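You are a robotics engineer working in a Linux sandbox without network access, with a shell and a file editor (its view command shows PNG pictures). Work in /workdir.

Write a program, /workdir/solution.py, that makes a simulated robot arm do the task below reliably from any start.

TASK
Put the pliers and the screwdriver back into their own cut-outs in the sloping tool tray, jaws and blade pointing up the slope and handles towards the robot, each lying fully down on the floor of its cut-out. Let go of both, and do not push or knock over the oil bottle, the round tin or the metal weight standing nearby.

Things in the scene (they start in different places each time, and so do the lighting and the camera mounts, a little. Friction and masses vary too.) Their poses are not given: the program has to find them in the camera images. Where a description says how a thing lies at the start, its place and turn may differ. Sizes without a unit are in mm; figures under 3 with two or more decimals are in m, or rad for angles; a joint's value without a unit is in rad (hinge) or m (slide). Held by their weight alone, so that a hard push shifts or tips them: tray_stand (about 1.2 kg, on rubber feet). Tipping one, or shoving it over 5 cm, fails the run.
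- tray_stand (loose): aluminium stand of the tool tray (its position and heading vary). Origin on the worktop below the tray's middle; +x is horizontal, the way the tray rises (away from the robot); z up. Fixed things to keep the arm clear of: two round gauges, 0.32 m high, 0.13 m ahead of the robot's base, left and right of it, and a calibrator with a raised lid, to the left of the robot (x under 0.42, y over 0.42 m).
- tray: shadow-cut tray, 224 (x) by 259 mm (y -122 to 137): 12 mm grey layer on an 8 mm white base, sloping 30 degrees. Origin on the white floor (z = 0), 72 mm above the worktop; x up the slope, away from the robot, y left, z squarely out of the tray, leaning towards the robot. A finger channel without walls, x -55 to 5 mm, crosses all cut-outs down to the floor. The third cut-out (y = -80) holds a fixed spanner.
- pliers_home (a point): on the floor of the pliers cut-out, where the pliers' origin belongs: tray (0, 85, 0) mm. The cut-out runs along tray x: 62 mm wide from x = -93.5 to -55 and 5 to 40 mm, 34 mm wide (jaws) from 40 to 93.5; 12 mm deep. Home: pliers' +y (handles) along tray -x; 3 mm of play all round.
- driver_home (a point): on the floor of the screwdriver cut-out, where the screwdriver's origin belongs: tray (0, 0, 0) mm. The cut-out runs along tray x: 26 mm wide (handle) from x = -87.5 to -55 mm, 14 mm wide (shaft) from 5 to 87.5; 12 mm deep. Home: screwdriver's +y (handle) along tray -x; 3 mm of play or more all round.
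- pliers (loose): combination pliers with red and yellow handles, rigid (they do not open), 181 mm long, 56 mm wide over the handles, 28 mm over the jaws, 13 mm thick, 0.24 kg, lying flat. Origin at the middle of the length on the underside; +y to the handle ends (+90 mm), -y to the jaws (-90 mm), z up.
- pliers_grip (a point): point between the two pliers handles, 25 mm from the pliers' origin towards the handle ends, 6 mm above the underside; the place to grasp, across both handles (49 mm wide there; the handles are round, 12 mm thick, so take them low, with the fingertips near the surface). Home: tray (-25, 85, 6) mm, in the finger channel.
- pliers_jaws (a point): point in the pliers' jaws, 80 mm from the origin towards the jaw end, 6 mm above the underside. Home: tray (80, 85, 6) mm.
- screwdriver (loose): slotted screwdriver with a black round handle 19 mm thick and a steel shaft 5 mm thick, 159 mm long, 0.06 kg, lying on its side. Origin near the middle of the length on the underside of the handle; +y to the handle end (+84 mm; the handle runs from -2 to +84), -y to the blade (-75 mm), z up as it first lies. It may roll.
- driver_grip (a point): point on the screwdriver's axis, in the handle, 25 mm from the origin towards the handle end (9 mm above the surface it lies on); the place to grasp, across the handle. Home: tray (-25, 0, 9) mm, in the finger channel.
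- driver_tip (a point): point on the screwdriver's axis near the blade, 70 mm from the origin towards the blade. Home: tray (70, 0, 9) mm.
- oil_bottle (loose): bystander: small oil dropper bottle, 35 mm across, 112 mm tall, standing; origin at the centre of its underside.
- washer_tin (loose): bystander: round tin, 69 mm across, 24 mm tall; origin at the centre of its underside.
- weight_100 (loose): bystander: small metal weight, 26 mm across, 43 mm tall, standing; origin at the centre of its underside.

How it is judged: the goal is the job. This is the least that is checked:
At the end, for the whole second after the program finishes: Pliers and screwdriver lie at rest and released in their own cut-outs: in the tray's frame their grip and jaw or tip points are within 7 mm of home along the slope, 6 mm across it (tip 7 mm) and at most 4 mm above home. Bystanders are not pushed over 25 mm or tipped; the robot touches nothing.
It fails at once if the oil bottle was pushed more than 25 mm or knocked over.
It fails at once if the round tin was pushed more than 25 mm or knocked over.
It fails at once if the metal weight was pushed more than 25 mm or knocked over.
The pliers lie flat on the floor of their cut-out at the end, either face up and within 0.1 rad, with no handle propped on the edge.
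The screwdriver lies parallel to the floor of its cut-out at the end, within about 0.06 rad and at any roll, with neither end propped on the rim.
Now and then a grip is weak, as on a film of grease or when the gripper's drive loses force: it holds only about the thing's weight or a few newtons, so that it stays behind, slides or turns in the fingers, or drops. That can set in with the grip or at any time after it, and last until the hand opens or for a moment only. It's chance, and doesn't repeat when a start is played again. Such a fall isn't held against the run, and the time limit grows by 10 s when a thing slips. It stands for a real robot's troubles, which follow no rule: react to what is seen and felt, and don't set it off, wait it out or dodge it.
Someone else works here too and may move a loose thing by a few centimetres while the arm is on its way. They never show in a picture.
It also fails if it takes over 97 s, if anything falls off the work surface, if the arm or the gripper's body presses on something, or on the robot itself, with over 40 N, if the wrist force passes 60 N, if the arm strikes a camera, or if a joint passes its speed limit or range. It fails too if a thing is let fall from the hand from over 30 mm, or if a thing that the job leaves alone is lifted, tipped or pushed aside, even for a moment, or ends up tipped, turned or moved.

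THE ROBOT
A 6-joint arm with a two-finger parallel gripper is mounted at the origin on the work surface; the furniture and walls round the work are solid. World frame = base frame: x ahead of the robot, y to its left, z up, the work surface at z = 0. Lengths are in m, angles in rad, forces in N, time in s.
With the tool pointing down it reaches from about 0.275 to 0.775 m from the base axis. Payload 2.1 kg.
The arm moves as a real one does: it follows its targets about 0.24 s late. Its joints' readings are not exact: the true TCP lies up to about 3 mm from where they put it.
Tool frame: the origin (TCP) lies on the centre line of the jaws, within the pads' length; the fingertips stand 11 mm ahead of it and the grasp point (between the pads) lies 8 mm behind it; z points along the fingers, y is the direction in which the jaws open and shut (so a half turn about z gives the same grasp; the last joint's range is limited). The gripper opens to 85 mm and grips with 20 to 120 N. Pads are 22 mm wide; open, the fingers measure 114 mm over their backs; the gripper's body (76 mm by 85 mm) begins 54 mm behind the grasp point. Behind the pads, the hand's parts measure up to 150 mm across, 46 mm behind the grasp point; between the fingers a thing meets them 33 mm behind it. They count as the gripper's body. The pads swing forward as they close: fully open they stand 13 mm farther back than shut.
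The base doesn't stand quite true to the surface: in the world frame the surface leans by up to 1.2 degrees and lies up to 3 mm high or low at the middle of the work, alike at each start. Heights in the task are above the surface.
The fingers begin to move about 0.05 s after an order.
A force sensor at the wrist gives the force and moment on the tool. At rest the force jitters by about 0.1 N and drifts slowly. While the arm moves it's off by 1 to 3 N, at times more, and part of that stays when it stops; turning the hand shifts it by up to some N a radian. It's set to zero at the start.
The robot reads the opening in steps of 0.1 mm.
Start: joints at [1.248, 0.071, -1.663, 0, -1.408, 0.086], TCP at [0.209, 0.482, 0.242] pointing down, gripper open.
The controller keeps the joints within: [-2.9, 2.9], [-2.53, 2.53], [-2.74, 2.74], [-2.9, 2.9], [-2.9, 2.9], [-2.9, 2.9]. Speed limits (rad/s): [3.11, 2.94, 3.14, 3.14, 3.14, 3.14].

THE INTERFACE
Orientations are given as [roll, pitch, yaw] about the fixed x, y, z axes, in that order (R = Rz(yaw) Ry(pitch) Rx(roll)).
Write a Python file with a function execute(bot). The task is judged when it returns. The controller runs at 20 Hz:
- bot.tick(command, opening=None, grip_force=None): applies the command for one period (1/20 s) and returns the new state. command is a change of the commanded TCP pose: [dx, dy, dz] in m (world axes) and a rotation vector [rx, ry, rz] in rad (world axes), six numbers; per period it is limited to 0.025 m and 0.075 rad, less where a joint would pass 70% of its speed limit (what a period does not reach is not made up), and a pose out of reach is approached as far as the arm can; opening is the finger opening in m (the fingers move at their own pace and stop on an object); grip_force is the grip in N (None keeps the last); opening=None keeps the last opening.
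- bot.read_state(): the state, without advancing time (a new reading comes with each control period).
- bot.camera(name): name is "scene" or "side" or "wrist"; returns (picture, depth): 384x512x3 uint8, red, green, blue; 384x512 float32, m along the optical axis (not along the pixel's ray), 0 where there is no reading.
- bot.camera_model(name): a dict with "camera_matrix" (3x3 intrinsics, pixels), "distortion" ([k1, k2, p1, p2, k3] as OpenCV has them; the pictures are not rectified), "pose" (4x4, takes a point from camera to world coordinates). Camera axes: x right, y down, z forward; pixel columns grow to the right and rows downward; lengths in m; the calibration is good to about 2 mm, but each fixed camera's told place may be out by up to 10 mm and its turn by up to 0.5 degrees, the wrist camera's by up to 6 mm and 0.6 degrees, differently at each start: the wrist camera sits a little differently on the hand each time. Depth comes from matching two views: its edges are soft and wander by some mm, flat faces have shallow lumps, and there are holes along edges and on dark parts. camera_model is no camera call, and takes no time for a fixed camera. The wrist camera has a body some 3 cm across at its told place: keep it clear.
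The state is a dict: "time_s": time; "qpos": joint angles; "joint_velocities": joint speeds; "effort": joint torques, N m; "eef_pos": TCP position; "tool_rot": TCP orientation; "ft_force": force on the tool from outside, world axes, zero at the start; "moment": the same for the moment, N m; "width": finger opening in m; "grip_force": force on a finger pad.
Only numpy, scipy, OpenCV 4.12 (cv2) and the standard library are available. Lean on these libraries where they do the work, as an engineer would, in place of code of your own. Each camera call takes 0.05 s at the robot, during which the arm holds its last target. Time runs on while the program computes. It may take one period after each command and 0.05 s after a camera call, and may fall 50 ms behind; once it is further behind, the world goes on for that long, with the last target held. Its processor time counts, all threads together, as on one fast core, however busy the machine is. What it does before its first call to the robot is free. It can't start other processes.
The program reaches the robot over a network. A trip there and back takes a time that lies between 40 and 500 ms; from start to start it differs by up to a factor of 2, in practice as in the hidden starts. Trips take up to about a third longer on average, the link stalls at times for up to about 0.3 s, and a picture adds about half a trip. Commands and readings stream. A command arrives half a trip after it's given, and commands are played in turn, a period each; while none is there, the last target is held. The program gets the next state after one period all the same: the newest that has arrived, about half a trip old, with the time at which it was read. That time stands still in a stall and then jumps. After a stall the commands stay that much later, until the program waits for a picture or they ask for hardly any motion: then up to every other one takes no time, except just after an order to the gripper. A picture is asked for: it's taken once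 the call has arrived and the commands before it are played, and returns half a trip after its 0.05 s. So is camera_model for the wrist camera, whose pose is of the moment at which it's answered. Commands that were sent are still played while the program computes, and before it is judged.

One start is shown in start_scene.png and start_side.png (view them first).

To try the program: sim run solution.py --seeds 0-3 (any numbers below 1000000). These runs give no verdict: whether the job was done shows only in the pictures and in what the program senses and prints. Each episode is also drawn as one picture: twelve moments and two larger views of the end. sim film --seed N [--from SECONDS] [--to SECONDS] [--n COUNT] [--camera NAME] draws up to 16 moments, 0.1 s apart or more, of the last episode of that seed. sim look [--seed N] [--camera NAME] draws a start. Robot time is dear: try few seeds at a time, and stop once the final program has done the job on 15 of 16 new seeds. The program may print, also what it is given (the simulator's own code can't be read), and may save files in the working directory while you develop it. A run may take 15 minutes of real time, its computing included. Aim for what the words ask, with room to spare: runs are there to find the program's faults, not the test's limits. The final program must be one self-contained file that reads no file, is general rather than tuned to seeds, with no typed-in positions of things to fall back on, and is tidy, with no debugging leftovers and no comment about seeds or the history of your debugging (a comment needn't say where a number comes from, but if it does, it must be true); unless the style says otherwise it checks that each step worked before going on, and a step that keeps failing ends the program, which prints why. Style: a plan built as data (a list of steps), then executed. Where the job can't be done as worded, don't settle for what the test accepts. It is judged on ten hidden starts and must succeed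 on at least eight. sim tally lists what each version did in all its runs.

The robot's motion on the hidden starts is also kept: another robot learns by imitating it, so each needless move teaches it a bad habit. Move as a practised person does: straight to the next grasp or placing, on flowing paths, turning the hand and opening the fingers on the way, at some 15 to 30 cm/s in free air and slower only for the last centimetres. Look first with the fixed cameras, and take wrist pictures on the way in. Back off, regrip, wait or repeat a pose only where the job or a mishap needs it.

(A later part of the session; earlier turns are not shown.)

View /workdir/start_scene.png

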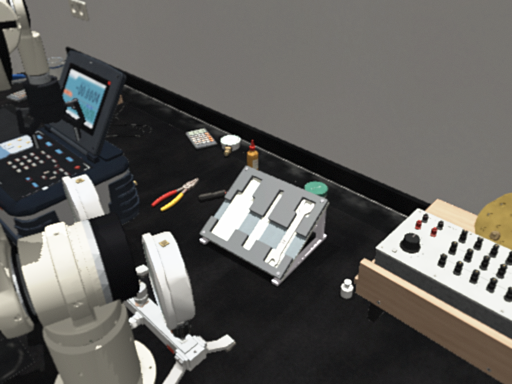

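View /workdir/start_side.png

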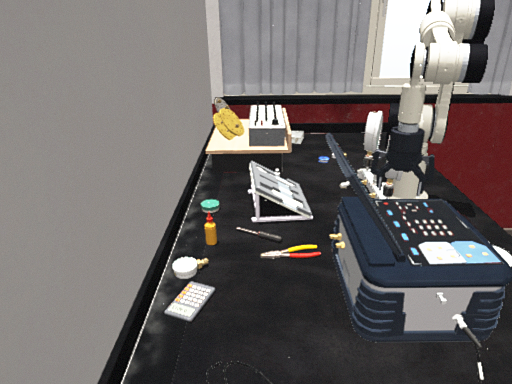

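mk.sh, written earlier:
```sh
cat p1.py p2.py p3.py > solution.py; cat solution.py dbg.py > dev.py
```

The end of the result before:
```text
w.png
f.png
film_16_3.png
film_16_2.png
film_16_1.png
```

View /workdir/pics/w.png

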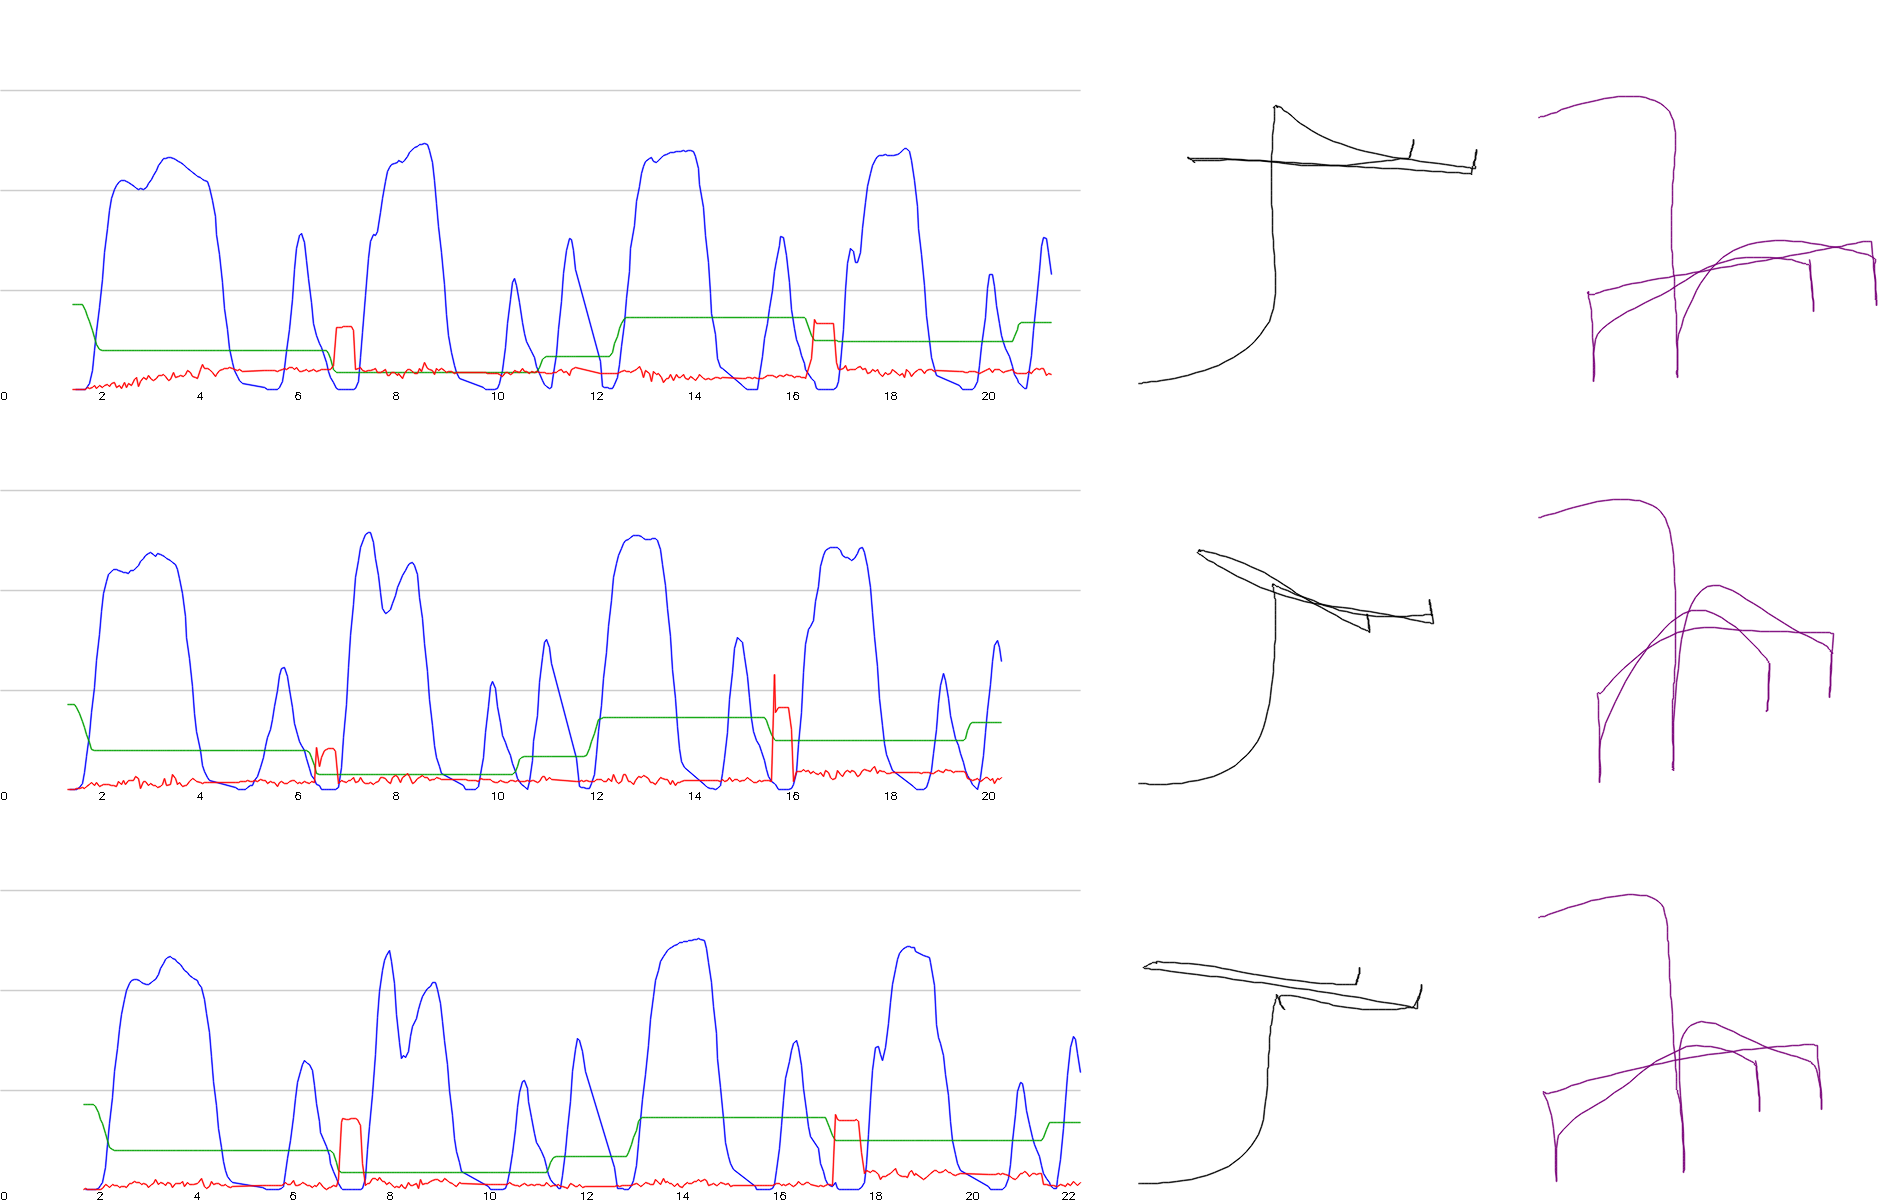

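```bash
cd /workdir; python - <<'E'
s=open('p3.py').read()
s=s.replace("pose(z=gap)","pose(x=-1 * MM, z=gap)").replace("self.tray) > 0.15","self.tray) > 0.3")
s=s.replace('"""Lower the tool into its cut-out."""','"""Lower the tool into its cut-out, a little towards the wall that it will rest against."""')
open('p3.py','w').write(s)
E
sh mk.sh; cat > r.sh <<'E'
sim run ${2:-dev.py} --seeds $1 > last.txt; cat last.txt >> hist.txt; grep -v -e drawn -e printed -e ' grasp  ' -e ' inspect ' last.txt | sed 's/peaks (forces smoothed over 0.04 s; joint_speed as a share of its limit)//'
E
sh r.sh 4-9
```

```text
seed 4: ran (25.04 s, 0.65 s of it while the program computed)
  : {'wrist_N': 14.57, 'joint_speed': 0.27}
    log 6
        0.0 survey    tray [606.6  70.6  -8.9] pliers [558.9 429.9 -20. ] screwdriver [513.9 354.9 -10. ] bottle [0.708 0.296] mount [ 80.1   5.  136.2]
        1.6 approach scr at [511.2 358.4  -3.7  -8.9   0.8  -0.5] grip [-23.6  15.   14.    0. ] 0.04 | F 3 room 21(1)
        7.0 close    scr w 17.2 g 40 | F 13 room 23(1)
        7.5 carry    scr moved [ 0.4  0.2 -1.4  0.3 -5.2  0.1] tray [617.7  69.1  70.9  -9.7 -29.2  -0.4] w 16.9 g 40 | F 15 room 23(1)
       10.5 seat     scr  | F 2 room 177(2)
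       11.6 let_go   scr  | F 2 room 181(4)
            home? scr [-5.3  0.  -0.4  0.1 -0.3  0. ] True
       13.2 approach pli at [557.9 435.6  -5.1 -21.8   0.7  -0.6] grip [-30.8  10.6  14.    0. ] 0.072 | F 2 room 43(1)
       17.3 close    pli w 49.6 g 57 | F 13 room 26(1)
       17.9 carry    pli moved [-0.1  0.  -2.9 -0.3  0.6  0.4] tray [617.6  69.6  70.5  -9.9 -29.2  -0.3] w 49.5 g 57 | F 17 room 26(1)
       21.0 seat     pli  | F 1 room 103(1)
       21.9 let_go   pli  | F 3 room 108(1)
            home? pli [-5.9  0.  -0.7  0.1  0.4  0. ] True
            home? scr [-5.6  0.4 -0.4  0.6 -0.4  0. ] True
    Both tools lie in their cut-outs.
seed 5: ran (23.53 s, 0.74 s of it while the program computed)
  : {'wrist_N': 21.77, 'joint_speed': 0.29}
    log 5
        0.0 survey    tray [526.8  51.9  -3.1] pliers [472. 271. -25.] screwdriver [514. 424. -15.] bottle [0.731 0.309] mount [ 77.3   6.2 134.6]
        1.3 approach pli at [471.7 268.6  -2.3 -25.7   0.4  -0.9] grip [-31.1  10.3  12.    0. ] 0.072 | F 3 room 21(1)
        6.3 close    pli w 49.8 g 59 | F 22 room 43(1)
        6.8 carry    pli moved [-0.8  0.  -3.1  0.   1.2  0.1] tray [525.6  63.5  71.9  -5.7 -29.3  -0.3] w 49.5 g 62 | F 25 room 28(1)
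        9.4 seat     pli  | F 1 room 87(2)
       10.4 let_go   pli  | F 3 room 86(2)
            home? pli [-5.7 -0.5 -0.7  0.1  0.5  0.1] True
       11.9 approach scr at [515.2 422.6  -4.7 -17.4   0.5  -1. ] grip [-23.   15.5  18.    0. ] 0.04 | F 2 room 29(1)
       15.8 close    scr w 17.2 g 40 | F 10 room 23(1)
       16.3 carry    scr moved [-0.1 -0.2 -1.6 -0.2 -0.3 -0.1] tray [526.6  63.3  72.3  -5.6 -29.4  -0.5] w 17.1 g 39 | F 11 room 23(1)
       19.6 seat     scr  | F 1 room 145(2)
       20.5 let_go   scr  | F 1 room 145(2)
            home? scr [-5.4 -0.4 -0.4 -0.1 -0.3  0. ] True
            home? pli [-5.2 -0.5 -0.6 -0.   0.5  0.1] True
    Both tools lie in their cut-outs.
seed 6: ran (24.52 s, 0.64 s of it while the program computed)
  : {'wrist_N': 16.67, 'joint_speed': 0.32}
    log 8
        0.0 survey    tray [588.9  57.   -2. ] pliers [586. 319.  -5.] screwdriver [535. 433.  20.] bottle [0.757 0.273] mount [ 81.1   6.7 127.8]
        1.6 approach pli at [588.5 311.   -4.7 -11.4   0.8  -0.5] grip [-31.1  10.3  12.    0. ] 0.072 | F 3 room 21(1)
        6.8 close    pli w 50.0 g 59 | F 19 room 60(4)
        7.3 carry    pli moved [-0.5  0.  -2.7 -0.   1.   0.2] tray [585.   47.4  70.5  -3.2 -29.1  -0.2] w 49.6 g 62 | F 20 room 53(1)
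       10.0 seat     pli  | F 1 room 129(1)
       11.0 let_go   pli  | F 3 room 134(2)
            home? pli [-5.1  0.1 -0.7 -0.   0.5 -0.3] True
       12.5 approach scr at [536.4 423.9  -5.4  21.6   1.1  -0.1] grip [-23.5  16.3  11.9   6.1] 0.04 | F 3 room 43(1)
       16.4 close    scr w 17.1 g 40 | F 13 room 22(1)
       17.0 carry    scr moved [-0.1  1.3 -0.9  0.2 -0.2  6. ] tray [585.3  47.4  71.   -3.3 -29.1  -0.2] w 17.1 g 39 | F 14 room 22(1)
       20.5 seat     scr  | F 1 room 165(2)
       21.4 let_go   scr  | F 1 room 165(2)
            home? scr [-5.1 -0.1 -0.3  0.8 -0.4  0. ] True
            home? pli [-4.8  0.1 -0.6  0.1  0.4 -0.2] True
    Both tools lie in their cut-outs.
seed 7: ran (23.07 s, 0.78 s of it while the program computed)
  : {'wrist_N': 16.18, 'joint_speed': 0.35}
    log 7
        0.0 survey    tray [498.9  65.3  -6.2] pliers [562. 424.  -0.] screwdriver [469. 283. -10.] bottle [0.736 0.255] mount [ 81.3   3.2 130.4]
        1.2 approach scr at [466.4 278.   -2.9  -5.8   1.   -0.6] grip [-23.8  14.7  12.    0. ] 0.04 | F 3 room 21(1)
        6.0 close    scr w 17.2 g 40 | F 15 room 33(1)
        6.5 carry    scr moved [ 0.2  0.  -1.4  0.1 -0.3  0. ] tray [503.6  64.   71.7  -6.3 -29.   -0.6] w 17.2 g 39 | F 17 room 27(1)
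        9.2 seat     scr  | F 1 room 93(2)
       10.2 let_go   scr  | F 2 room 96(2)
            home? scr [-5.2 -0.2 -0.3 -0.4 -0.3  0. ] True
       11.7 approach pli at [561.7 419.4  -5.9  -0.5   1.1  -0.6] grip [-31.1  10.3  12.    0. ] 0.072 | F 2 room 31(1)
       15.8 close    pli w 50.3 g 58 | F 24 room 23(1)
       16.2 carry    pli moved [-8.6  0.3 -3.   0.6  2.7  0.3] tray [503.5  64.   71.6  -6.3 -29.   -0.6] w 47.9 g 62 | F 28 room 23(1)
       19.1 seat     pli  | F 1 room 70(2)
       20.1 let_go   pli  | F 3 room 69(2)
            home? pli [-4.9  0.2 -0.7  1.   0.4 -0.1] True
            home? scr [-4.9  0.2 -0.5 -0.1 -0.4  0. ] True
    Both tools lie in their cut-outs.
seed 8: ran (37.96 s, 1.09 s of it while the program computed)
  : {'wrist_N': 19.31, 'joint_speed': 0.37}; upsets: ['pliers was moved 16 mm at 4.6 s']
    log 9
        0.0 survey    tray [487.5  82.8   7.4] pliers [523.2 277.1 -10. ] screwdriver [490.2 439.1 -10. ] bottle [0.712 0.258] mount [ 82.6   2.5 130.2]
        1.7 approach pli at [537.  296.7  -4.5 -11.8   0.7  -1.1] grip [-31.5   9.6   8.    0. ] 0.072 | F 3 room 21(1)
        7.1 close    pli w 50.8 g 59 | F 30 room 42(1)
        7.7 carry    pli moved [-0.  0. -0.  0.  0.  0.] tray [487.5  82.8  72.    7.4 -30.   -0. ] w 27.1 g 0 | F 34 room 39(1)
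    8.6 s, carry, pliers: it slipped out of the fingers
            fit [0.23 0.72] [377.2  65.8  16.4 106.2   5.8 -34.8]
        8.6 find     pli at [507.3 285.5  -3.4 -10.6   0.7  -0.9] grip [-31.5   9.6   8.    0. ] 0.072 | F 2 room 28(1)
       10.0 approach pli at [506.8 285.7  -4.  -10.6   0.7  -1.1] grip [-54.1  10.3  12.    0. ] 0.063 | F 2 room 31(1)
       13.3 close    pli w 52.5 g 59 | F 19 room 33(1)
       13.8 carry    pli moved [-0.1 -0.2 -3.5  0.3  1.2 -0.3] tray [475.1  81.   71.7   5.8 -29.1  -0.4] w 52.3 g 63 | F 22 room 27(1)
    16.9 s, carry, pliers: it cannot be seated as it lies in the hand
       16.9 put_down pli  | F 3 room 31(1)
       19.4 let_go   pli  | F 9 room 63(1)
       20.2 approach pli at [559.6 290.8  -4.1 -12.5   0.7  -1. ] grip [-54.3  10.   10.    0. ] 0.063 | F 2 room 62(1)
       23.0 close    pli w 52.5 g 59 | F 20 room 53(1)
       23.5 carry    pli moved [-0.5 -0.  -4.1  0.3  1.3  0.1] tray [474.9  81.1  71.6   5.8 -29.1  -0.4] w 52.2 g 63 | F 22 room 27(2)
    26.6 s, carry, pliers: it cannot be seated as it lies in the hand
       26.6 put_down pli  | F 2 room 26(2)
       29.3 let_go   pli  | F 17 room 64(1)
       30.1 approach pli at [559.8 291.8  -4.1 -11.5   0.7  -1. ] grip [-54.3  10.   10.    0. ] 0.063 | F 2 room 62(1)
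       32.9 close    pli w 52.5 g 59 | F 20 room 53(1)
       33.4 carry    pli moved [-0.8 -0.  -4.1  0.3  1.3  0. ] tray [475.   81.1  71.6   5.8 -29.1  -0.4] w 52.2 g 63 | F 24 room 28(1)
    36.4 s, carry, pliers: it cannot be seated as it lies in the hand
    Giving up: it cannot be seated as it lies in the hand.
seed 9: ran (23.87 s, 0.69 s of it while the program computed)
  : {'wrist_N': 15.36, 'joint_speed': 0.32}; upsets: ['pliers was moved 22 mm at 3.7 s']
    log 10
        0.0 survey    tray [591.2  18.1   5.8] pliers [528.7 355.   20. ] screwdriver [501.7 481.  -20. ] bottle [0.743 0.314] mount [ 81.3   7.2 130.4]
        1.3 approach pli at [506.8 338.9  -3.9  17.5   0.5  -0.5] grip [-30.   11.5  20.    0. ] 0.072 | F 2 room 21(1)
        6.2 close    pli w 49.2 g 59 | F 19 room 26(1)
        6.6 carry    pli moved [-1.5 -0.1 -2.  -0.1  0.2  0. ] tray [597.6  11.8  72.1   5.8 -29.6  -0.4] w 48.6 g 58 | F 23 room 24(1)
        9.4 seat     pli  | F 1 room 180(1)
       10.4 let_go   pli  | F 4 room 183(2)
            home? pli [-5.4 -0.5 -0.6 -0.1  0.5 -0.3] True
       11.8 approach scr at [504.3 470.6  -5.  -17.9   0.2  -1. ] grip [-21.7  17.5  21.9   6.5] 0.04 | F 2 room 44(1)
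       16.0 close    scr w 16.9 g 39 | F 7 room 22(1)
       16.4 carry    scr moved [-0.3  1.2 -1.4  0.  -0.2  6. ] tray [598.3  11.7  71.7   6.  -29.6  -0.5] w 16.8 g 39 | F 8 room 22(1)
       20.0 seat     scr  | F 1 room 202(3)
       20.9 let_go   scr  | F 1 room 201(3)
            home? scr [-5.5 -0.4 -0.3  0.8 -0.2  0. ] True
            home? pli [-5.2 -0.5 -0.6  0.   0.5 -0.2] True
    Both tools lie in their cut-outs.
6 run
```

```bash
cd /workdir; python tr.py 9 7.4 8.9; cat > v8.py <<'E'
from rp import *
V,log,pics,models=load(9)
class B:
    def read_state(s): return log[0][2]
j=Job(B());o=[]
j.tray=pose(.475,.081,.0717,5.8*DEG,-29.1*DEG);j.bottle=np.array([.712,.258])
for i,v in enumerate(V):
    print(i,v.s['time_s'])
for i,g in((0,pose(.537,.297,-.004,-.2)),(2,pose(.507,.286,-.004,-.2)),(4,pose(.56,.29,-.004,-.2))):
    v=V[i];j.table=find_table(v,np.eye(4));fit=find_tool(PLIERS,v,above_supports(v,j.table,None),g,.05,.5);j.note_lying(PLIERS,fit.frame);c=j.things_around(PLIERS,v);print(f(fit.frame),len(c))
    im=v.picture[...,::-1].copy();u,w=v.lens.project(apply(inv(v.camera),c));im[np.int32(w),np.int32(u)]=(0,255,0);o.append(cv2.resize(im,None,fx=1.3,fy=1.3,interpolation=0))
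    L=apply(inv(j.lying[PLIERS]),c);print(np.round(L[(abs(L[:,1])<.05)&(abs(L[:,0]+.03)<.04)]*1e3)[:12])
cv2.imwrite('pics/w.png',np.hstack(o))
E
python v8.py
```

View /workdir/pics/w.png

```text
7.46 [0. 0. 0.] [506.8 303.4  11. ] [-0.8  2.6  0.5] [ 0.   -0.1  -0.02] 72.0 0 
7.51 [0. 0. 0.] [506.7 303.4   9.4] [-0.4  2.7  0.7] [-0.01 -0.1  -0.02] 72.0 0 
7.56 [0. 0. 0.] [506.6 303.4   8.2] [-0.5  2.7  0.2] [-0.   -0.11 -0.01] 70.6 0 
7.6 [0. 0. 0.] [506.6 303.4   7.6] [-0.6  2.6  0.4] [ 0.01 -0.08 -0.02] 65.1 0 
7.66 [0. 0. 0.] [506.6 303.5   7. ] [-0.7  2.8  0.4] [ 0.02 -0.1  -0.02] 56.6 0 
7.7 [0. 0. 0.] [506.7 303.6   7.1] [-3.8 -0.3 30.4] [-0.41  1.49  0.09] 50.8 59 
7.75 [0.  0.  1.4] [506.8 303.7   7.4] [-2.4  0.8 18.4] [-0.26  0.84  0.02] 50.4 59 
7.81 [0. 0. 2.] [506.8 303.7   7.4] [-2.5  0.9 18.8] [-0.24  0.87 -0.  ] 50.4 59 
7.85 [0.1 0.1 4.1] [506.8 303.7   7.4] [-2.6  1.  18.9] [-0.23  0.86  0.02] 50.4 59 
7.88 [0.1 0.1 5.9] [506.8 303.7   7.4] [-2.5  0.9 18.9] [-0.24  0.87  0.03] 50.4 59 
7.94 [0.1 0.1 7.5] [506.8 303.7   7.4] [-2.5  0.9 18.9] [-0.23  0.86  0.01] 50.4 59 
8.01 [0.1 0.1 9.2] [506.8 303.7   7.4] [-2.5  0.9 18.9] [-0.25  0.85  0.01] 50.4 59 
8.05 [ 0.1  0.2 10.7] [506.8 303.7   7.4] [-2.5  0.9 19.1] [-0.24  0.87  0.02] 50.4 59 
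8.1 [-1.8  0.1 11.3] [506.8 303.7   7.4] [-2.6  0.9 19. ] [-0.25  0.86  0.  ] 50.4 59 
8.16 [-3.2  0.1 12.3] [506.8 303.7   7.4] [-2.4  0.9 18.9] [-0.24  0.86  0.02] 50.4 59 
8.21 [-3.8  0.1 12.2] [506.8 303.7   7.4] [-2.8  0.5 15.7] [-0.3   0.78  0.03] 50.4 60 
8.26 [-4.1  0.1 12. ] [506.8 303.7   7.7] [-0.5  1.6  2.4] [-0.19 -0.01 -0.01] 50.2 62 
8.3 [-4.4  0.1 11.9] [506.7 303.7   8.2] [ 0.2  2.7 -1.9] [-0.01 -0.16 -0.03] 50.2 62 
8.36 [-4.5  0.1 11.8] [505.9 303.2  10.4] [-0.6  2.9 -2.6] [-0.02 -0.13 -0.03] 50.2 62 
8.41 [-5.  -0.9 11.3] [505.2 302.9  13.9] [-0.6  2.4 -3. ] [-0.02 -0.12 -0.03] 50.2 62 
8.45 [-5.5 -2.5 10.2] [505.1 303.   18.4] [-1.   2.7 -2.9] [-0.02 -0.11 -0.02] 50.2 62 
8.5 [-5.5 -4.1  7.8] [505.8 303.5  25.9] [-1.   2.4 -1.1] [-0.02 -0.1  -0.02] 44.1 0 
8.56 [-5.4 -5.4  5.6] [505.9 303.8  36.2] [-1.3  2.7 -0.6] [-0.03 -0.1  -0.02] 35.1 0 
8.61 [-5.5 -6.9  3.6] [505.6 304.2  46.3] [0.1 3.3 1.1] [-0.01 -0.12 -0.03] 27.1 0 
8.66 [0. 0. 0.] [504.3 304.6  57.1] [-0.4  2.9 -0.3] [-0.   -0.12 -0.03] 19.0 0 {'opening': 0.072, 'grip_force': None}
8.7 [0. 0. 0.] [502.3 304.8  66.4] [ 0.4  2.6 -0.3] [-0.03 -0.13 -0.02] 12.3 0 
8.75 [0. 0. 0.] [499.4 305.1  77.9] [-0.8  3.7  0.1] [-0.01 -0.11 -0.01] 4.3 0 
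8.81 [0. 0. 0.] [495.3 305.4  91.6] [ 0.2  3.7 -0. ] [ 0.   -0.08 -0.03] 0.1 0 
8.86 [0. 0. 0.] [491.4 305.3 103.2] [0.5 3.1 0.2] [-0.   -0.09 -0.03] 0.0 0 
0 5.8083
1 9.9583
2 12.1
3 16.8833
4 21.7833
5 26.65
6 31.6667
7 36.3833
[536.9 296.7  -5.  -11.8   1.1  -1.2] 448
[]
[506.7 285.7  -4.5 -10.6   1.1  -1. ] 598
[]
[559.6 290.8  -4.5 -12.5   1.1  -1.2] 441
[]
```

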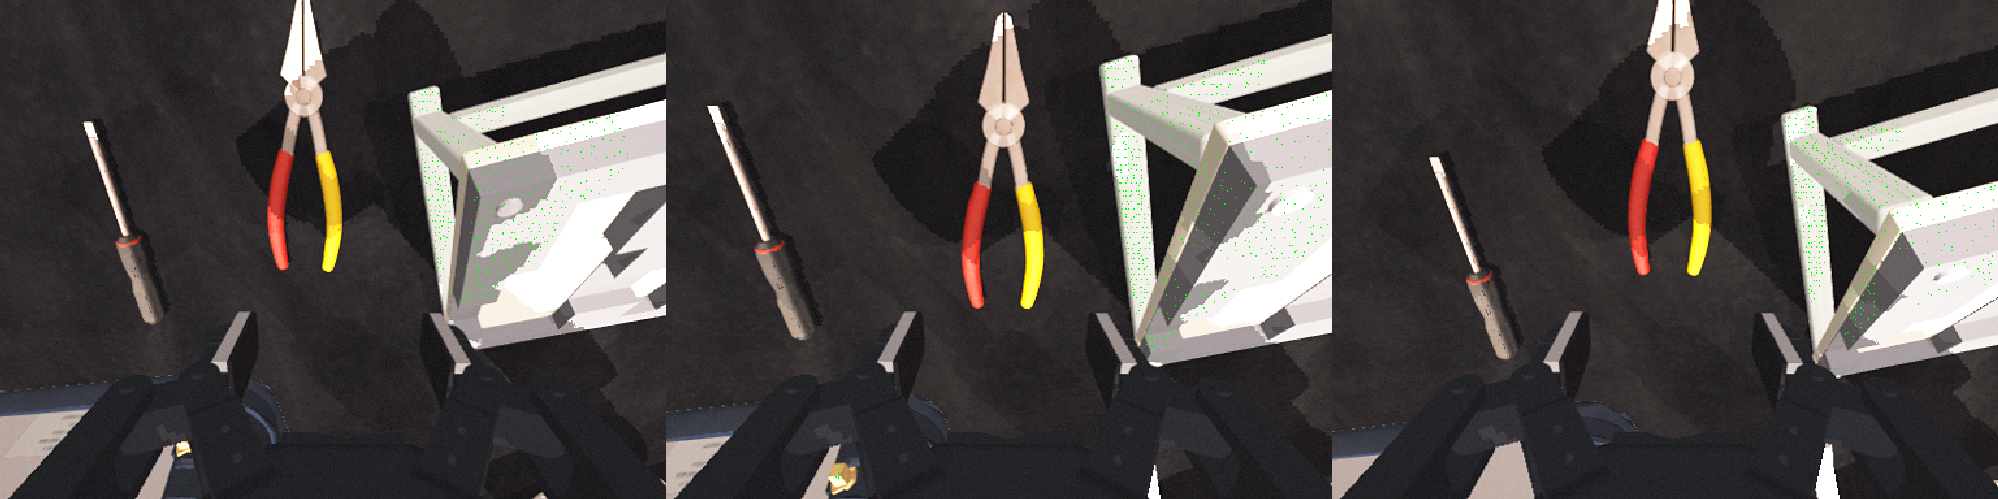

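```bash
cd /workdir; cat > v9.py <<'E'
from rp import *
from lib import scat,cloud,flat
o=[]
D={}
for k in (1,2,3,4,5,6,9):
    V,*_=load(k)
    for v in V:
        w=round(v.s['width']*1e3);w=49 if 47<w<53 else w
        if w in (72,40,49):
            L=v.in_frame(v.hand);m=flat(v.dep)&(cv2.morphologyEx(v.dep,cv2.MORPH_GRADIENT,np.ones((3,3),np.uint8))<.004)&(L[...,2]>-.015)&(abs(L[...,0])<.05)&(abs(L[...,1])<.08);D.setdefault(w,[]).append(L[m][::3])
for w,P in sorted(D.items()):
    P=np.concatenate(P);P[:,1]=abs(P[:,1]);C=cv2.applyColorMap(np.uint8(np.clip((P[:,0]+.01)/.05,0,1)*255),cv2.COLORMAP_TURBO)[:,0,::-1]
    o.append(scat(P,C,(1,2),((0,.085),(-.02,.11)),6000,.01))
cv2.imwrite('pics/w.png',np.hstack(o));print(sorted(D),[tip_reach(w*MM) for w in sorted(D)])
E
python v9.py
```

View /workdir/pics/w.png

```text
[40, 49, 72] [np.float64(0.009405358887957481), np.float64(0.008033805460359887), np.float64(0.0025078783427990234)]
```

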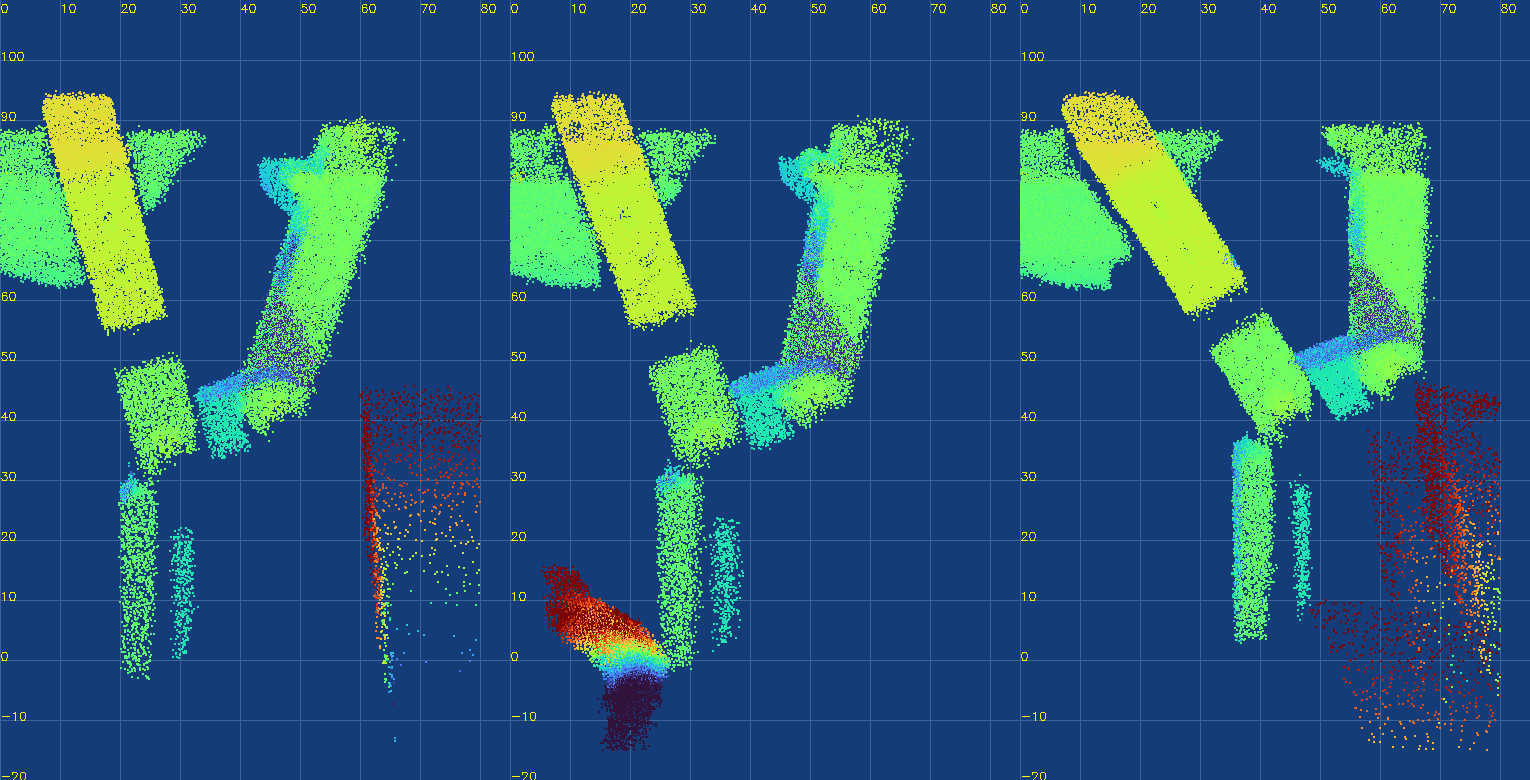

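```bash
cd /workdir; python - <<'E'
import pickle,numpy as np
for k,t,p in ((3,4.4,(.523,.463,0)),(2,3.5,(.541,.397,0)),(9,4.6,(.523,.277,0)),(10,3.7,(.529,.355,0))):
    log,_,_=pickle.load(open(f'runs/r{k}.pkl','rb'));T=[s['time_s'] for _,_,s in log];P=np.array([s['eef_pos'] for _,_,s in log]);q=np.array([np.interp(t,T,P[:,i]) for i in range(3)]);print(q.round(3),np.linalg.norm(q-p))
s=open('p1.py').read()
s=s.replace("grip_xs=(-0.032, -0.022, -0.040, -0.055), openings=(0.072, 0.063)","grip_xs=(-0.037, -0.040, -0.030, -0.020, -0.055, -0.070), openings=(0.070, 0.061)")
s=s.replace("force=60.0, tip_gap=0.0007","force=45.0, tip_gap=0.0003").replace("force=40.0, tip_gap=0.0015","force=35.0, tip_gap=0.001")
s=s.replace("grip_xs=(-0.025, -0.014, -0.038, -0.060)","grip_xs=(-0.025, -0.014, -0.038, -0.065)")
s=s.replace('''def above_supports(view, table, tray):''','''def above_supports(view, table, tray, by=3 * MM):''').replace("solid = view.in_frame(table)[..., 2] > 3 * MM","solid = view.in_frame(table)[..., 2] > by").replace("surface + 3 * MM","surface + by")
open('p1.py','w').write(s)
s=open('p2.py').read()
a=s.index("    boxes = (((0, half, tip)");b=s.index("    local = np.float32(apply_each")
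s=s[:a]+'''    boxes = (((-0.011, half, tip), (0.011, half + 0.008, tip + 0.04)),                  # pad
             ((-0.011, half, tip + 0.007), (0.011, half + 0.0145, tip + 0.04)),         # finger
             ((-0.02, 0, tip + 0.04), (0.02, half + 0.022, 0.07)),                      # links
             ((-0.015, 0, tip + 0.048), (0.015, half + 0.032, 0.07)),
             ((-0.015, 0, 0.062), (0.015, max(0.063, half + 0.032), 0.08)),
             ((-0.015, 0, 0.076), (0.015, 0.068, 0.112)),                               # knuckles
             ((-0.038, 0, 0.06), (0.038, 0.043, 0.16)))                                 # body
'''+s[b:]
s=s.replace("    local[..., :2] = np.abs(local[..., :2])\n","    local[..., 1] = np.abs(local[..., 1])\n").replace("        low[0] = -high[0]\n","")
s=s.replace('''Grip = namedtuple(''','''def fits_channel(tool, in_tool):
    """Whether the pads, with the hand at the given frame in the tool's, will stand in the finger channel."""
    along = apply(in_tool, pad_corners(tool.width))[:, 0]
    return along.min() > CHANNEL[0] + 2.5 * MM and along.max() < CHANNEL[1] - 2 * MM


Grip = namedtuple(''')
s=s.replace('''        cost = (abs(lean - 12) / 12 + (max(lean - 20, 0) / 4) ** 2 + (roll / 8) ** 2
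                + (opening != tool.openings[0]) + ((grip_x - tool.grip_xs[0]) / 0.012) ** 2)
        grips.append(Grip(grip_frame(tool, grip_x, lean * DEG, roll * DEG, opening), opening, cost))
''','''        frame = grip_frame(tool, grip_x, lean * DEG, roll * DEG, opening)
        cost = (abs(lean - 10) / 12 + (max(lean - 20, 0) / 4) ** 2 + (roll / 8) ** 2
                + (opening != tool.openings[0]) + abs(grip_x - tool.grip_xs[0]) / 0.01
                + 12 * (not fits_channel(tool, frame)))
        grips.append(Grip(frame, opening, cost))
''')
s=s.replace("np.argsort(costs)[:150]","np.argsort(costs)").replace("0.007, -0.001","0.007, 0.0")
s=s.replace('''def arm_balls''','''def tool_block(tool, frame):
    return Block(frame, (tool.tip_x, tool.width / 2, tool.shape.top), 0.0)


def arm_balls''')
open('p2.py','w').write(s)

s=open('p3.py').read()
s=s.replace('''        self.resting = {}                   # tool -> its first place on the worktop
''','').replace('''        if flat is not None:
            self.resting.setdefault(tool, flat)
''','')
s=s.replace('''        self.arm.wait(3, watch)
''','''        self.arm.wait(settle, watch)
''').replace("def go_down(self, goal, normal, watch):","def go_down(self, goal, normal, settle, watch):")
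s=s.replace('lying[:3, 2], self.guard("lost"))','lying[:3, 2], 5, self.guard("lost"))')
s=s.replace('''self.tray[:3, 2],
                     self.guard("blocked", holding=tool))''','''self.tray[:3, 2], 3,
                     self.guard("doubt", holding=tool))''')
s=s.replace("0.6 * holding.width","0.7 * holding.width")
s=s.replace('''            raise Mishap("the grip is weak", "regrip")
''','''            raise Mishap("the grip is weak", "regrip")
        if not fits_channel(tool, self.grip.frame):
            raise Mishap("there was room only for a grip at the handle's end", "askew")
''')
a=s.index("    def carry(");b=s.index("    def seat(")
s=s[:a]+'''    def carry(self, tool):
        """Bring the tool above its cut-out, and measure it and the tray in one picture."""
        for _ in range(3):
            expected = self.home(tool)
            watch = self.guard("doubt", holding=tool)
            self.travel(expected @ pose(z=HOVER_HEIGHT) @ inv(self.held), tool=tool, watch=watch)
            view, tray_seen = self.look(watch=watch)
            watch()
            if not tray_seen:
                raise Mishap("the tray is not where it was seen before", "doubt")
            self.measure_held(tool, view)
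            if norm(self.home(tool)[:3, 3] - expected[:3, 3]) < 0.025:
                break

    def look_again(self, tool):
        """After a surprise with the tool in hand: rise, and measure it and the tray afresh."""
        watch = self.guard("stop", holding=tool)
        self.way_out = self.way_out if self.way_out.any() else np.array([0, 0, 0.05])
        self.back_out(watch)
        view, _ = self.look(watch=watch)
        watch()
        self.measure_held(tool, view)

'''+s[b:]
s=s.replace('''    def things_around(''','''    def measure_held(self, tool, view):
        """Update the tool's frame in the hand; it has to be fit to be seated from there."""
        hand = view.camera @ inv(self.mount)
        solid = above_supports(view, self.table, self.tray, by=8 * MM)
        grip_x = inv(self.held)[0, 3]
        x, y, z = cv2.split(view.in_frame(hand @ self.held @ pose(grip_x, 0, tool.shape.top - 2 * MM)))
        front = solid & view.smooth & (np.abs(y) < 0.03) & (x > -0.02) & (np.abs(np.hypot(x, z) - 0.075) < 0.045)
        droop = np.median(np.arctan2(-z, x)[front]) if front.sum() > 100 else 0.0
        guess = hand @ self.held @ about_axis(tool, grip_x, pitch=droop * (abs(droop) > 5 * DEG))
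        fit = find_tool(tool, view, solid, guess, reach=0.04, turn=20 * DEG)
        self.held = unrolled(tool, inv(hand) @ (fit.frame if is_good(fit) else guess), UP)
        if not is_good(fit):
            raise Mishap("it does not lie in the hand as it should", "askew")

        in_tool = inv(self.held)
        room = clearances((self.home(tool) @ in_tool)[None], hand_balls(tool.width), FIXTURES).min()
        if not fits_channel(tool, in_tool) or lowest_pad(tool, in_tool) < -4 * MM or room < 8 * MM:
            raise Mishap("it cannot be seated as it lies in the hand", "askew")

    def things_around(''')
s=s.replace('''        lowest_pad = apply(inv(self.held), pad_corners(tool.width))[:, 2].min()
        gap = max(SEAT_GAP, 1.8 * MM - lowest_pad)''','''        gap = max(SEAT_GAP, 1.8 * MM - lowest_pad(tool, inv(self.held)))''')
s=s.replace("np.array([0.0, 0, 1])","UP").replace("NO_OFFSET = np.zeros(3)","UP = np.array([0.0, 0, 1])\nNO_OFFSET = np.zeros(3)")
s=s.replace('''    def back_out(self):
        if self.way_out.any():
            self.arm.follow(np.linspace(self.arm.target, self.arm.target + np.r_[1.2 * self.way_out, 0, 0, 0], 20))
        self.way_out = NO_OFFSET
''','''    def back_out(self, watch=None):
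        rise, self.way_out = np.r_[1.2 * self.way_out, 0, 0, 0], NO_OFFSET
        if rise.any():
            self.arm.follow(np.array([self.arm.target, self.arm.target + rise]), watch=watch)
''')
s=s.replace('''        first = self.resting.get(tool, self.lying[tool])[:3, 3]
        for x, y in (here[:2], foot[:2], first[:2], self.tray[:2, 3] + (0.1, 0)):''','''        beside = apply(self.tray, (0, 0.32, 0))
        for x, y in (here[:2], foot[:2], beside[:2], self.tray[:2, 3] + (0.1, 0)):''')
a=s.index("    def refind_tray(");b=s.index("FETCH = ")
s=s[:a]+'''    def roomy_spot(self, tool, in_tool):
        """A near place on the worktop where the tool can be laid down and taken up again."""
        spots = self.table @ frames_of(np.array(list(product(
            np.arange(0.48, 0.61, 0.02), np.arange(0.2, 0.51, 0.02), [0], np.array([-20, 0]) * DEG, [0], [0]))))
        blocks = self.standing_blocks() + [tray_block(self.tray)]
        blocks += [tool_block(other, self.lying[other]) for other in TOOLS if other is not tool]
        room = np.min([clearances(spots @ frame, hand_balls(tool.openings[0], apply(inv(frame), tool.shape.body[::12])),
                                  blocks).min(axis=1) for frame in (in_tool, min(GRIPS[tool], key=lambda g: g.cost).frame)],
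                      axis=0)
        best = (np.minimum(room, 0.03) - 0.03 * norm(spots[:, :2, 3] - self.arm.target[:2], axis=1)).argmax()
        if room[best] < 5 * MM:
            raise Mishap("there is no room to put it down", "stop")
        return spots[best]

    def put_down(self, tool):
        """Lay the tool on the worktop; if it has turned in the fingers, its low end first."""
        grip_x, _, _, _, held_lean, _ = vector_of(inv(self.held))
        lean = np.clip(held_lean, 4 * DEG, 32 * DEG)
        in_tool = about_axis(tool, grip_x, pitch=lean - held_lean) @ inv(self.held)
        in_tool = shifted(in_tool, max(SEAT_GAP, MM - lowest_pad(tool, in_tool)) * UP)
        spot = self.roomy_spot(tool, in_tool)
        low_end = np.sign(lean - held_lean) * tool.tip_x
        arc = [spot @ about_axis(tool, low_end, pitch=droop) @ about_axis(tool, grip_x, pitch=-droop) @ in_tool
               for droop in np.linspace(lean - held_lean, 0, 15)]
        self.travel(shifted(arc[0], 0.012 * UP), arrive=0.04 * UP, tool=tool, watch=self.guard("stop", holding=tool))
        self.lying[tool], self.way_out = spot, 0.055 * UP
        self.arm.set_gripper(0.0, force=20.0)
        self.arm.follow(np.array([self.arm.target, *map(target_of, arc)]), 0.07, creep=15 * MM,
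                        watch=self.guard("lost", holding=tool))
        self.arm.wait(4)


'''+s[b:]
s=s.replace('''    "blocked": STOW,
    "tray": (Job.refind_tray, *STOW),
''','''    "doubt": (Job.look_again, *STOW),
''')
open('p3.py','w').write(s)
s=open('p2.py').read()
s=s.replace('''def fits_channel''','''def lowest_pad(tool, in_tool):
    """Height of the fingertips over the tool's underside, with the hand at the given frame in the tool's."""
    return apply(in_tool, pad_corners(tool.width))[:, 2].min()


def fits_channel''')
open('p2.py','w').write(s)
E
sed -i 's/refind_tray put_down check_hold/look_again put_down/' dbg.py; sh mk.sh; sh r.sh 8-11
```

```text
[0.454 0.299 0.107] 0.2076996481582533
[0.366 0.306 0.217] 0.2932248091136154
[0.435 0.292 0.16 ] 0.18322999439883972
[0.426 0.312 0.161] 0.19537043693681028
seed 8: ran (25.77 s, 0.68 s of it while the program computed)
  : {'wrist_N': 17.01, 'joint_speed': 0.35}; upsets: ['pliers was moved 16 mm at 4.5 s']
    log 11
        0.0 survey    tray [487.5  82.8   7.4] pliers [523.2 277.1 -10. ] screwdriver [490.2 439.1 -10. ] bottle [0.712 0.258] mount [ 82.6   2.5 130.2]
        1.7 approach pli at [537.4 296.6  -4.6 -11.8   0.7  -1. ] grip [-36.4   9.6  10.    0. ] 0.07 | F 3 room 21(1)
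        7.1 close    pli w 52.1 g 44 | F 18 room 49(1)
        7.7 carry    pli moved [-1.3  0.1 -2.3  0.5  1.3 -0.3] tray [475.   81.4  71.7   5.8 -29.1  -0.4] w 51.7 g 47 | F 22 room 27(1)
       10.6 seat     pli  | F 1 room 34(2)
       11.6 let_go   pli  | F 2 room 21(2)
            home? pli [-5.  -0.4 -0.7 -0.1  0.4 -0.3] True
       13.3 approach scr at [499.2 444.3  -5.6  -9.2   0.7  -1.2] grip [-21.9  17.   21.9   6.5] 0.04 | F 3 room 28(1)
       17.5 close    scr w 17.2 g 35 | F 9 room 30(1)
       18.1 carry    scr moved [-0.1  0.6 -0.6 -0.4 -0.2  5.8] tray [476.5  81.1  71.7   6.  -29.2  -0.7] w 17.2 g 34 | F 11 room 28(1)
       21.6 seat     scr  | F 1 room 133(2)
       22.5 let_go   scr  | F 2 room 130(2)
            home? scr [-5.3 -1.1 -0.4 -0.3 -0.1 -0. ] True
            home? pli [-4.8 -0.3 -0.6 -0.   0.5 -0.2] True
    Both tools lie in their cut-outs.
seed 9: ran (23.88 s, 0.62 s of it while the program computed)
  : {'wrist_N': 15.34, 'joint_speed': 0.34}; upsets: ['pliers was moved 22 mm at 3.7 s']
    log 12
        0.0 survey    tray [591.2  18.1   5.8] pliers [528.7 355.   20. ] screwdriver [501.7 481.  -20. ] bottle [0.743 0.314] mount [ 81.3   7.2 130.4]
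        1.3 approach pli at [507.1 338.8  -3.9  17.5   0.5  -0.5] grip [-35.1  11.1  20.    0. ] 0.07 | F 2 room 21(1)
        6.1 close    pli w 51.0 g 44 | F 16 room 24(1)
        6.6 carry    pli moved [-1.5 -0.1 -2.4  0.   1.6 -0.3] tray [597.6  11.6  72.1   5.9 -29.7  -0.5] w 50.7 g 47 | F 21 room 22(1)
        9.3 seat     pli  | F 1 room 177(2)
       10.3 let_go   pli  | F 4 room 177(2)
            home? pli [-5.5 -0.5 -0.6  0.   0.4 -0.1] True
       11.8 approach scr at [504.2 470.5  -5.  -18.    0.2  -1. ] grip [-21.9  17.   21.9   6.5] 0.04 | F 2 room 43(1)
       16.0 close    scr w 17.2 g 37 | F 10 room 22(1)
       16.5 carry    scr moved [-0.3  1.1 -0.9 -0.1 -0.3  6. ] tray [598.5  11.8  71.9   6.  -29.6  -0.5] w 17.1 g 34 | F 11 room 22(1)
       20.0 seat     scr  | F 1 room 202(3)
       20.9 let_go   scr  | F 1 room 201(3)
            home? scr [-5.4  0.3 -0.3  1.2 -0.3  0. ] True
            home? pli [-4.9 -0.5 -0.6  0.   0.4 -0.2] True
    Both tools lie in their cut-outs.
seed 10: ran (22.52 s, 0.66 s of it while the program computed)
  : {'wrist_N': 14.27, 'joint_speed': 0.31}
    log 14
        0.0 survey    tray [525.4  16.3  -7.7] pliers [556.1 430.1   5. ] screwdriver [493.1 286.1 -10. ] bottle [0.732 0.279] mount [ 84.8   1.2 135. ]
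        1.1 approach scr at [492.8 284.3  -2.8 -10.6   0.6  -0.4] grip [-24.2  13.9  10.    0. ] 0.04 | F 3 room 21(1)
        5.9 close    scr w 17.5 g 36 | F 12 room 42(1)
        6.3 carry    scr moved [-0.1  0.3 -1.   0.3 -0.2  0.1] tray [524.6  13.6  72.7  -8.4 -29.4  -0.1] w 17.5 g 35 | F 13 room 32(1)
        9.0 seat     scr  | F 1 room 117(2)
        9.9 let_go   scr  | F 1 room 117(2)
            home? scr [-5.2  1.1 -0.5  1.4 -0.2  0. ] True
       11.2 approach pli at [556.  429.   -5.1   2.6   0.8  -0.3] grip [-35.7  10.5  16.    0. ] 0.07 | F 2 room 40(1)
       15.5 close    pli w 51.4 g 44 | F 18 room 23(1)
       15.9 carry    pli moved [-0.9 -0.  -2.5 -0.4  1.3  0.2] tray [524.5  13.4  72.   -8.6 -29.4  -0.1] w 51.1 g 47 | F 21 room 23(1)
       18.7 seat     pli  | F 2 room 113(2)
       19.7 let_go   pli  | F 3 room 112(2)
            home? pli [-5.6 -0.1 -0.6 -0.   0.4 -0.2] True
            home? scr [-5.3  1.2 -0.4  1.5 -0.3  0. ] True
    Both tools lie in their cut-outs.
seed 11: ran (22.77 s, 0.78 s of it while the program computed)
  : {'wrist_N': 18.15, 'joint_speed': 0.31}
    log 13
        0.0 survey    tray [484.   60.3 -10. ] pliers [469.1 316.  -25. ] screwdriver [544.1 400.  -10. ] bottle [0.694 0.306] mount [ 85.9   6.4 133.7]
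        1.2 approach pli at [454.9 309.9  -1.8 -26.9   0.5  -1.3] grip [-35.4  10.8  18.    0. ] 0.07 | F 2 room 21(1)
        6.2 close    pli w 51.0 g 42 | F 19 room 33(1)
        6.6 carry    pli moved [-0.5 -0.1 -2.7  0.2  1.  -0.7] tray [491.4  60.   73.7 -11.2 -29.3  -1. ] w 50.6 g 45 | F 23 room 27(1)
        9.2 seat     pli  | F 1 room 100(2)
       10.2 let_go   pli  | F 3 room 98(2)
            home? pli [-6.4 -0.6 -0.6 -0.1  0.5  0.1] True
       11.6 approach scr at [534.2 395.9  -3.8  -9.    0.8  -1.2] grip [-23.7  14.5  14.    0. ] 0.04 | F 2 room 30(1)
       15.4 close    scr w 17.4 g 36 | F 7 room 24(1)
       15.8 carry    scr moved [ 0.3 -0.2 -1.3  0.  -0.3  0. ] tray [491.9  59.5  73.3 -11.1 -29.3  -1. ] w 17.4 g 35 | F 9 room 23(1)
       18.9 seat     scr  | F 1 room 95(2)
       19.9 let_go   scr  | F 1 room 95(2)
            home? scr [-5.1 -0.2 -0.4  0.  -0.2 -0. ] True
            home? pli [-5.3 -0.8 -0.6  0.   0.4 -0.3] True
    Both tools lie in their cut-outs.
4 run
```

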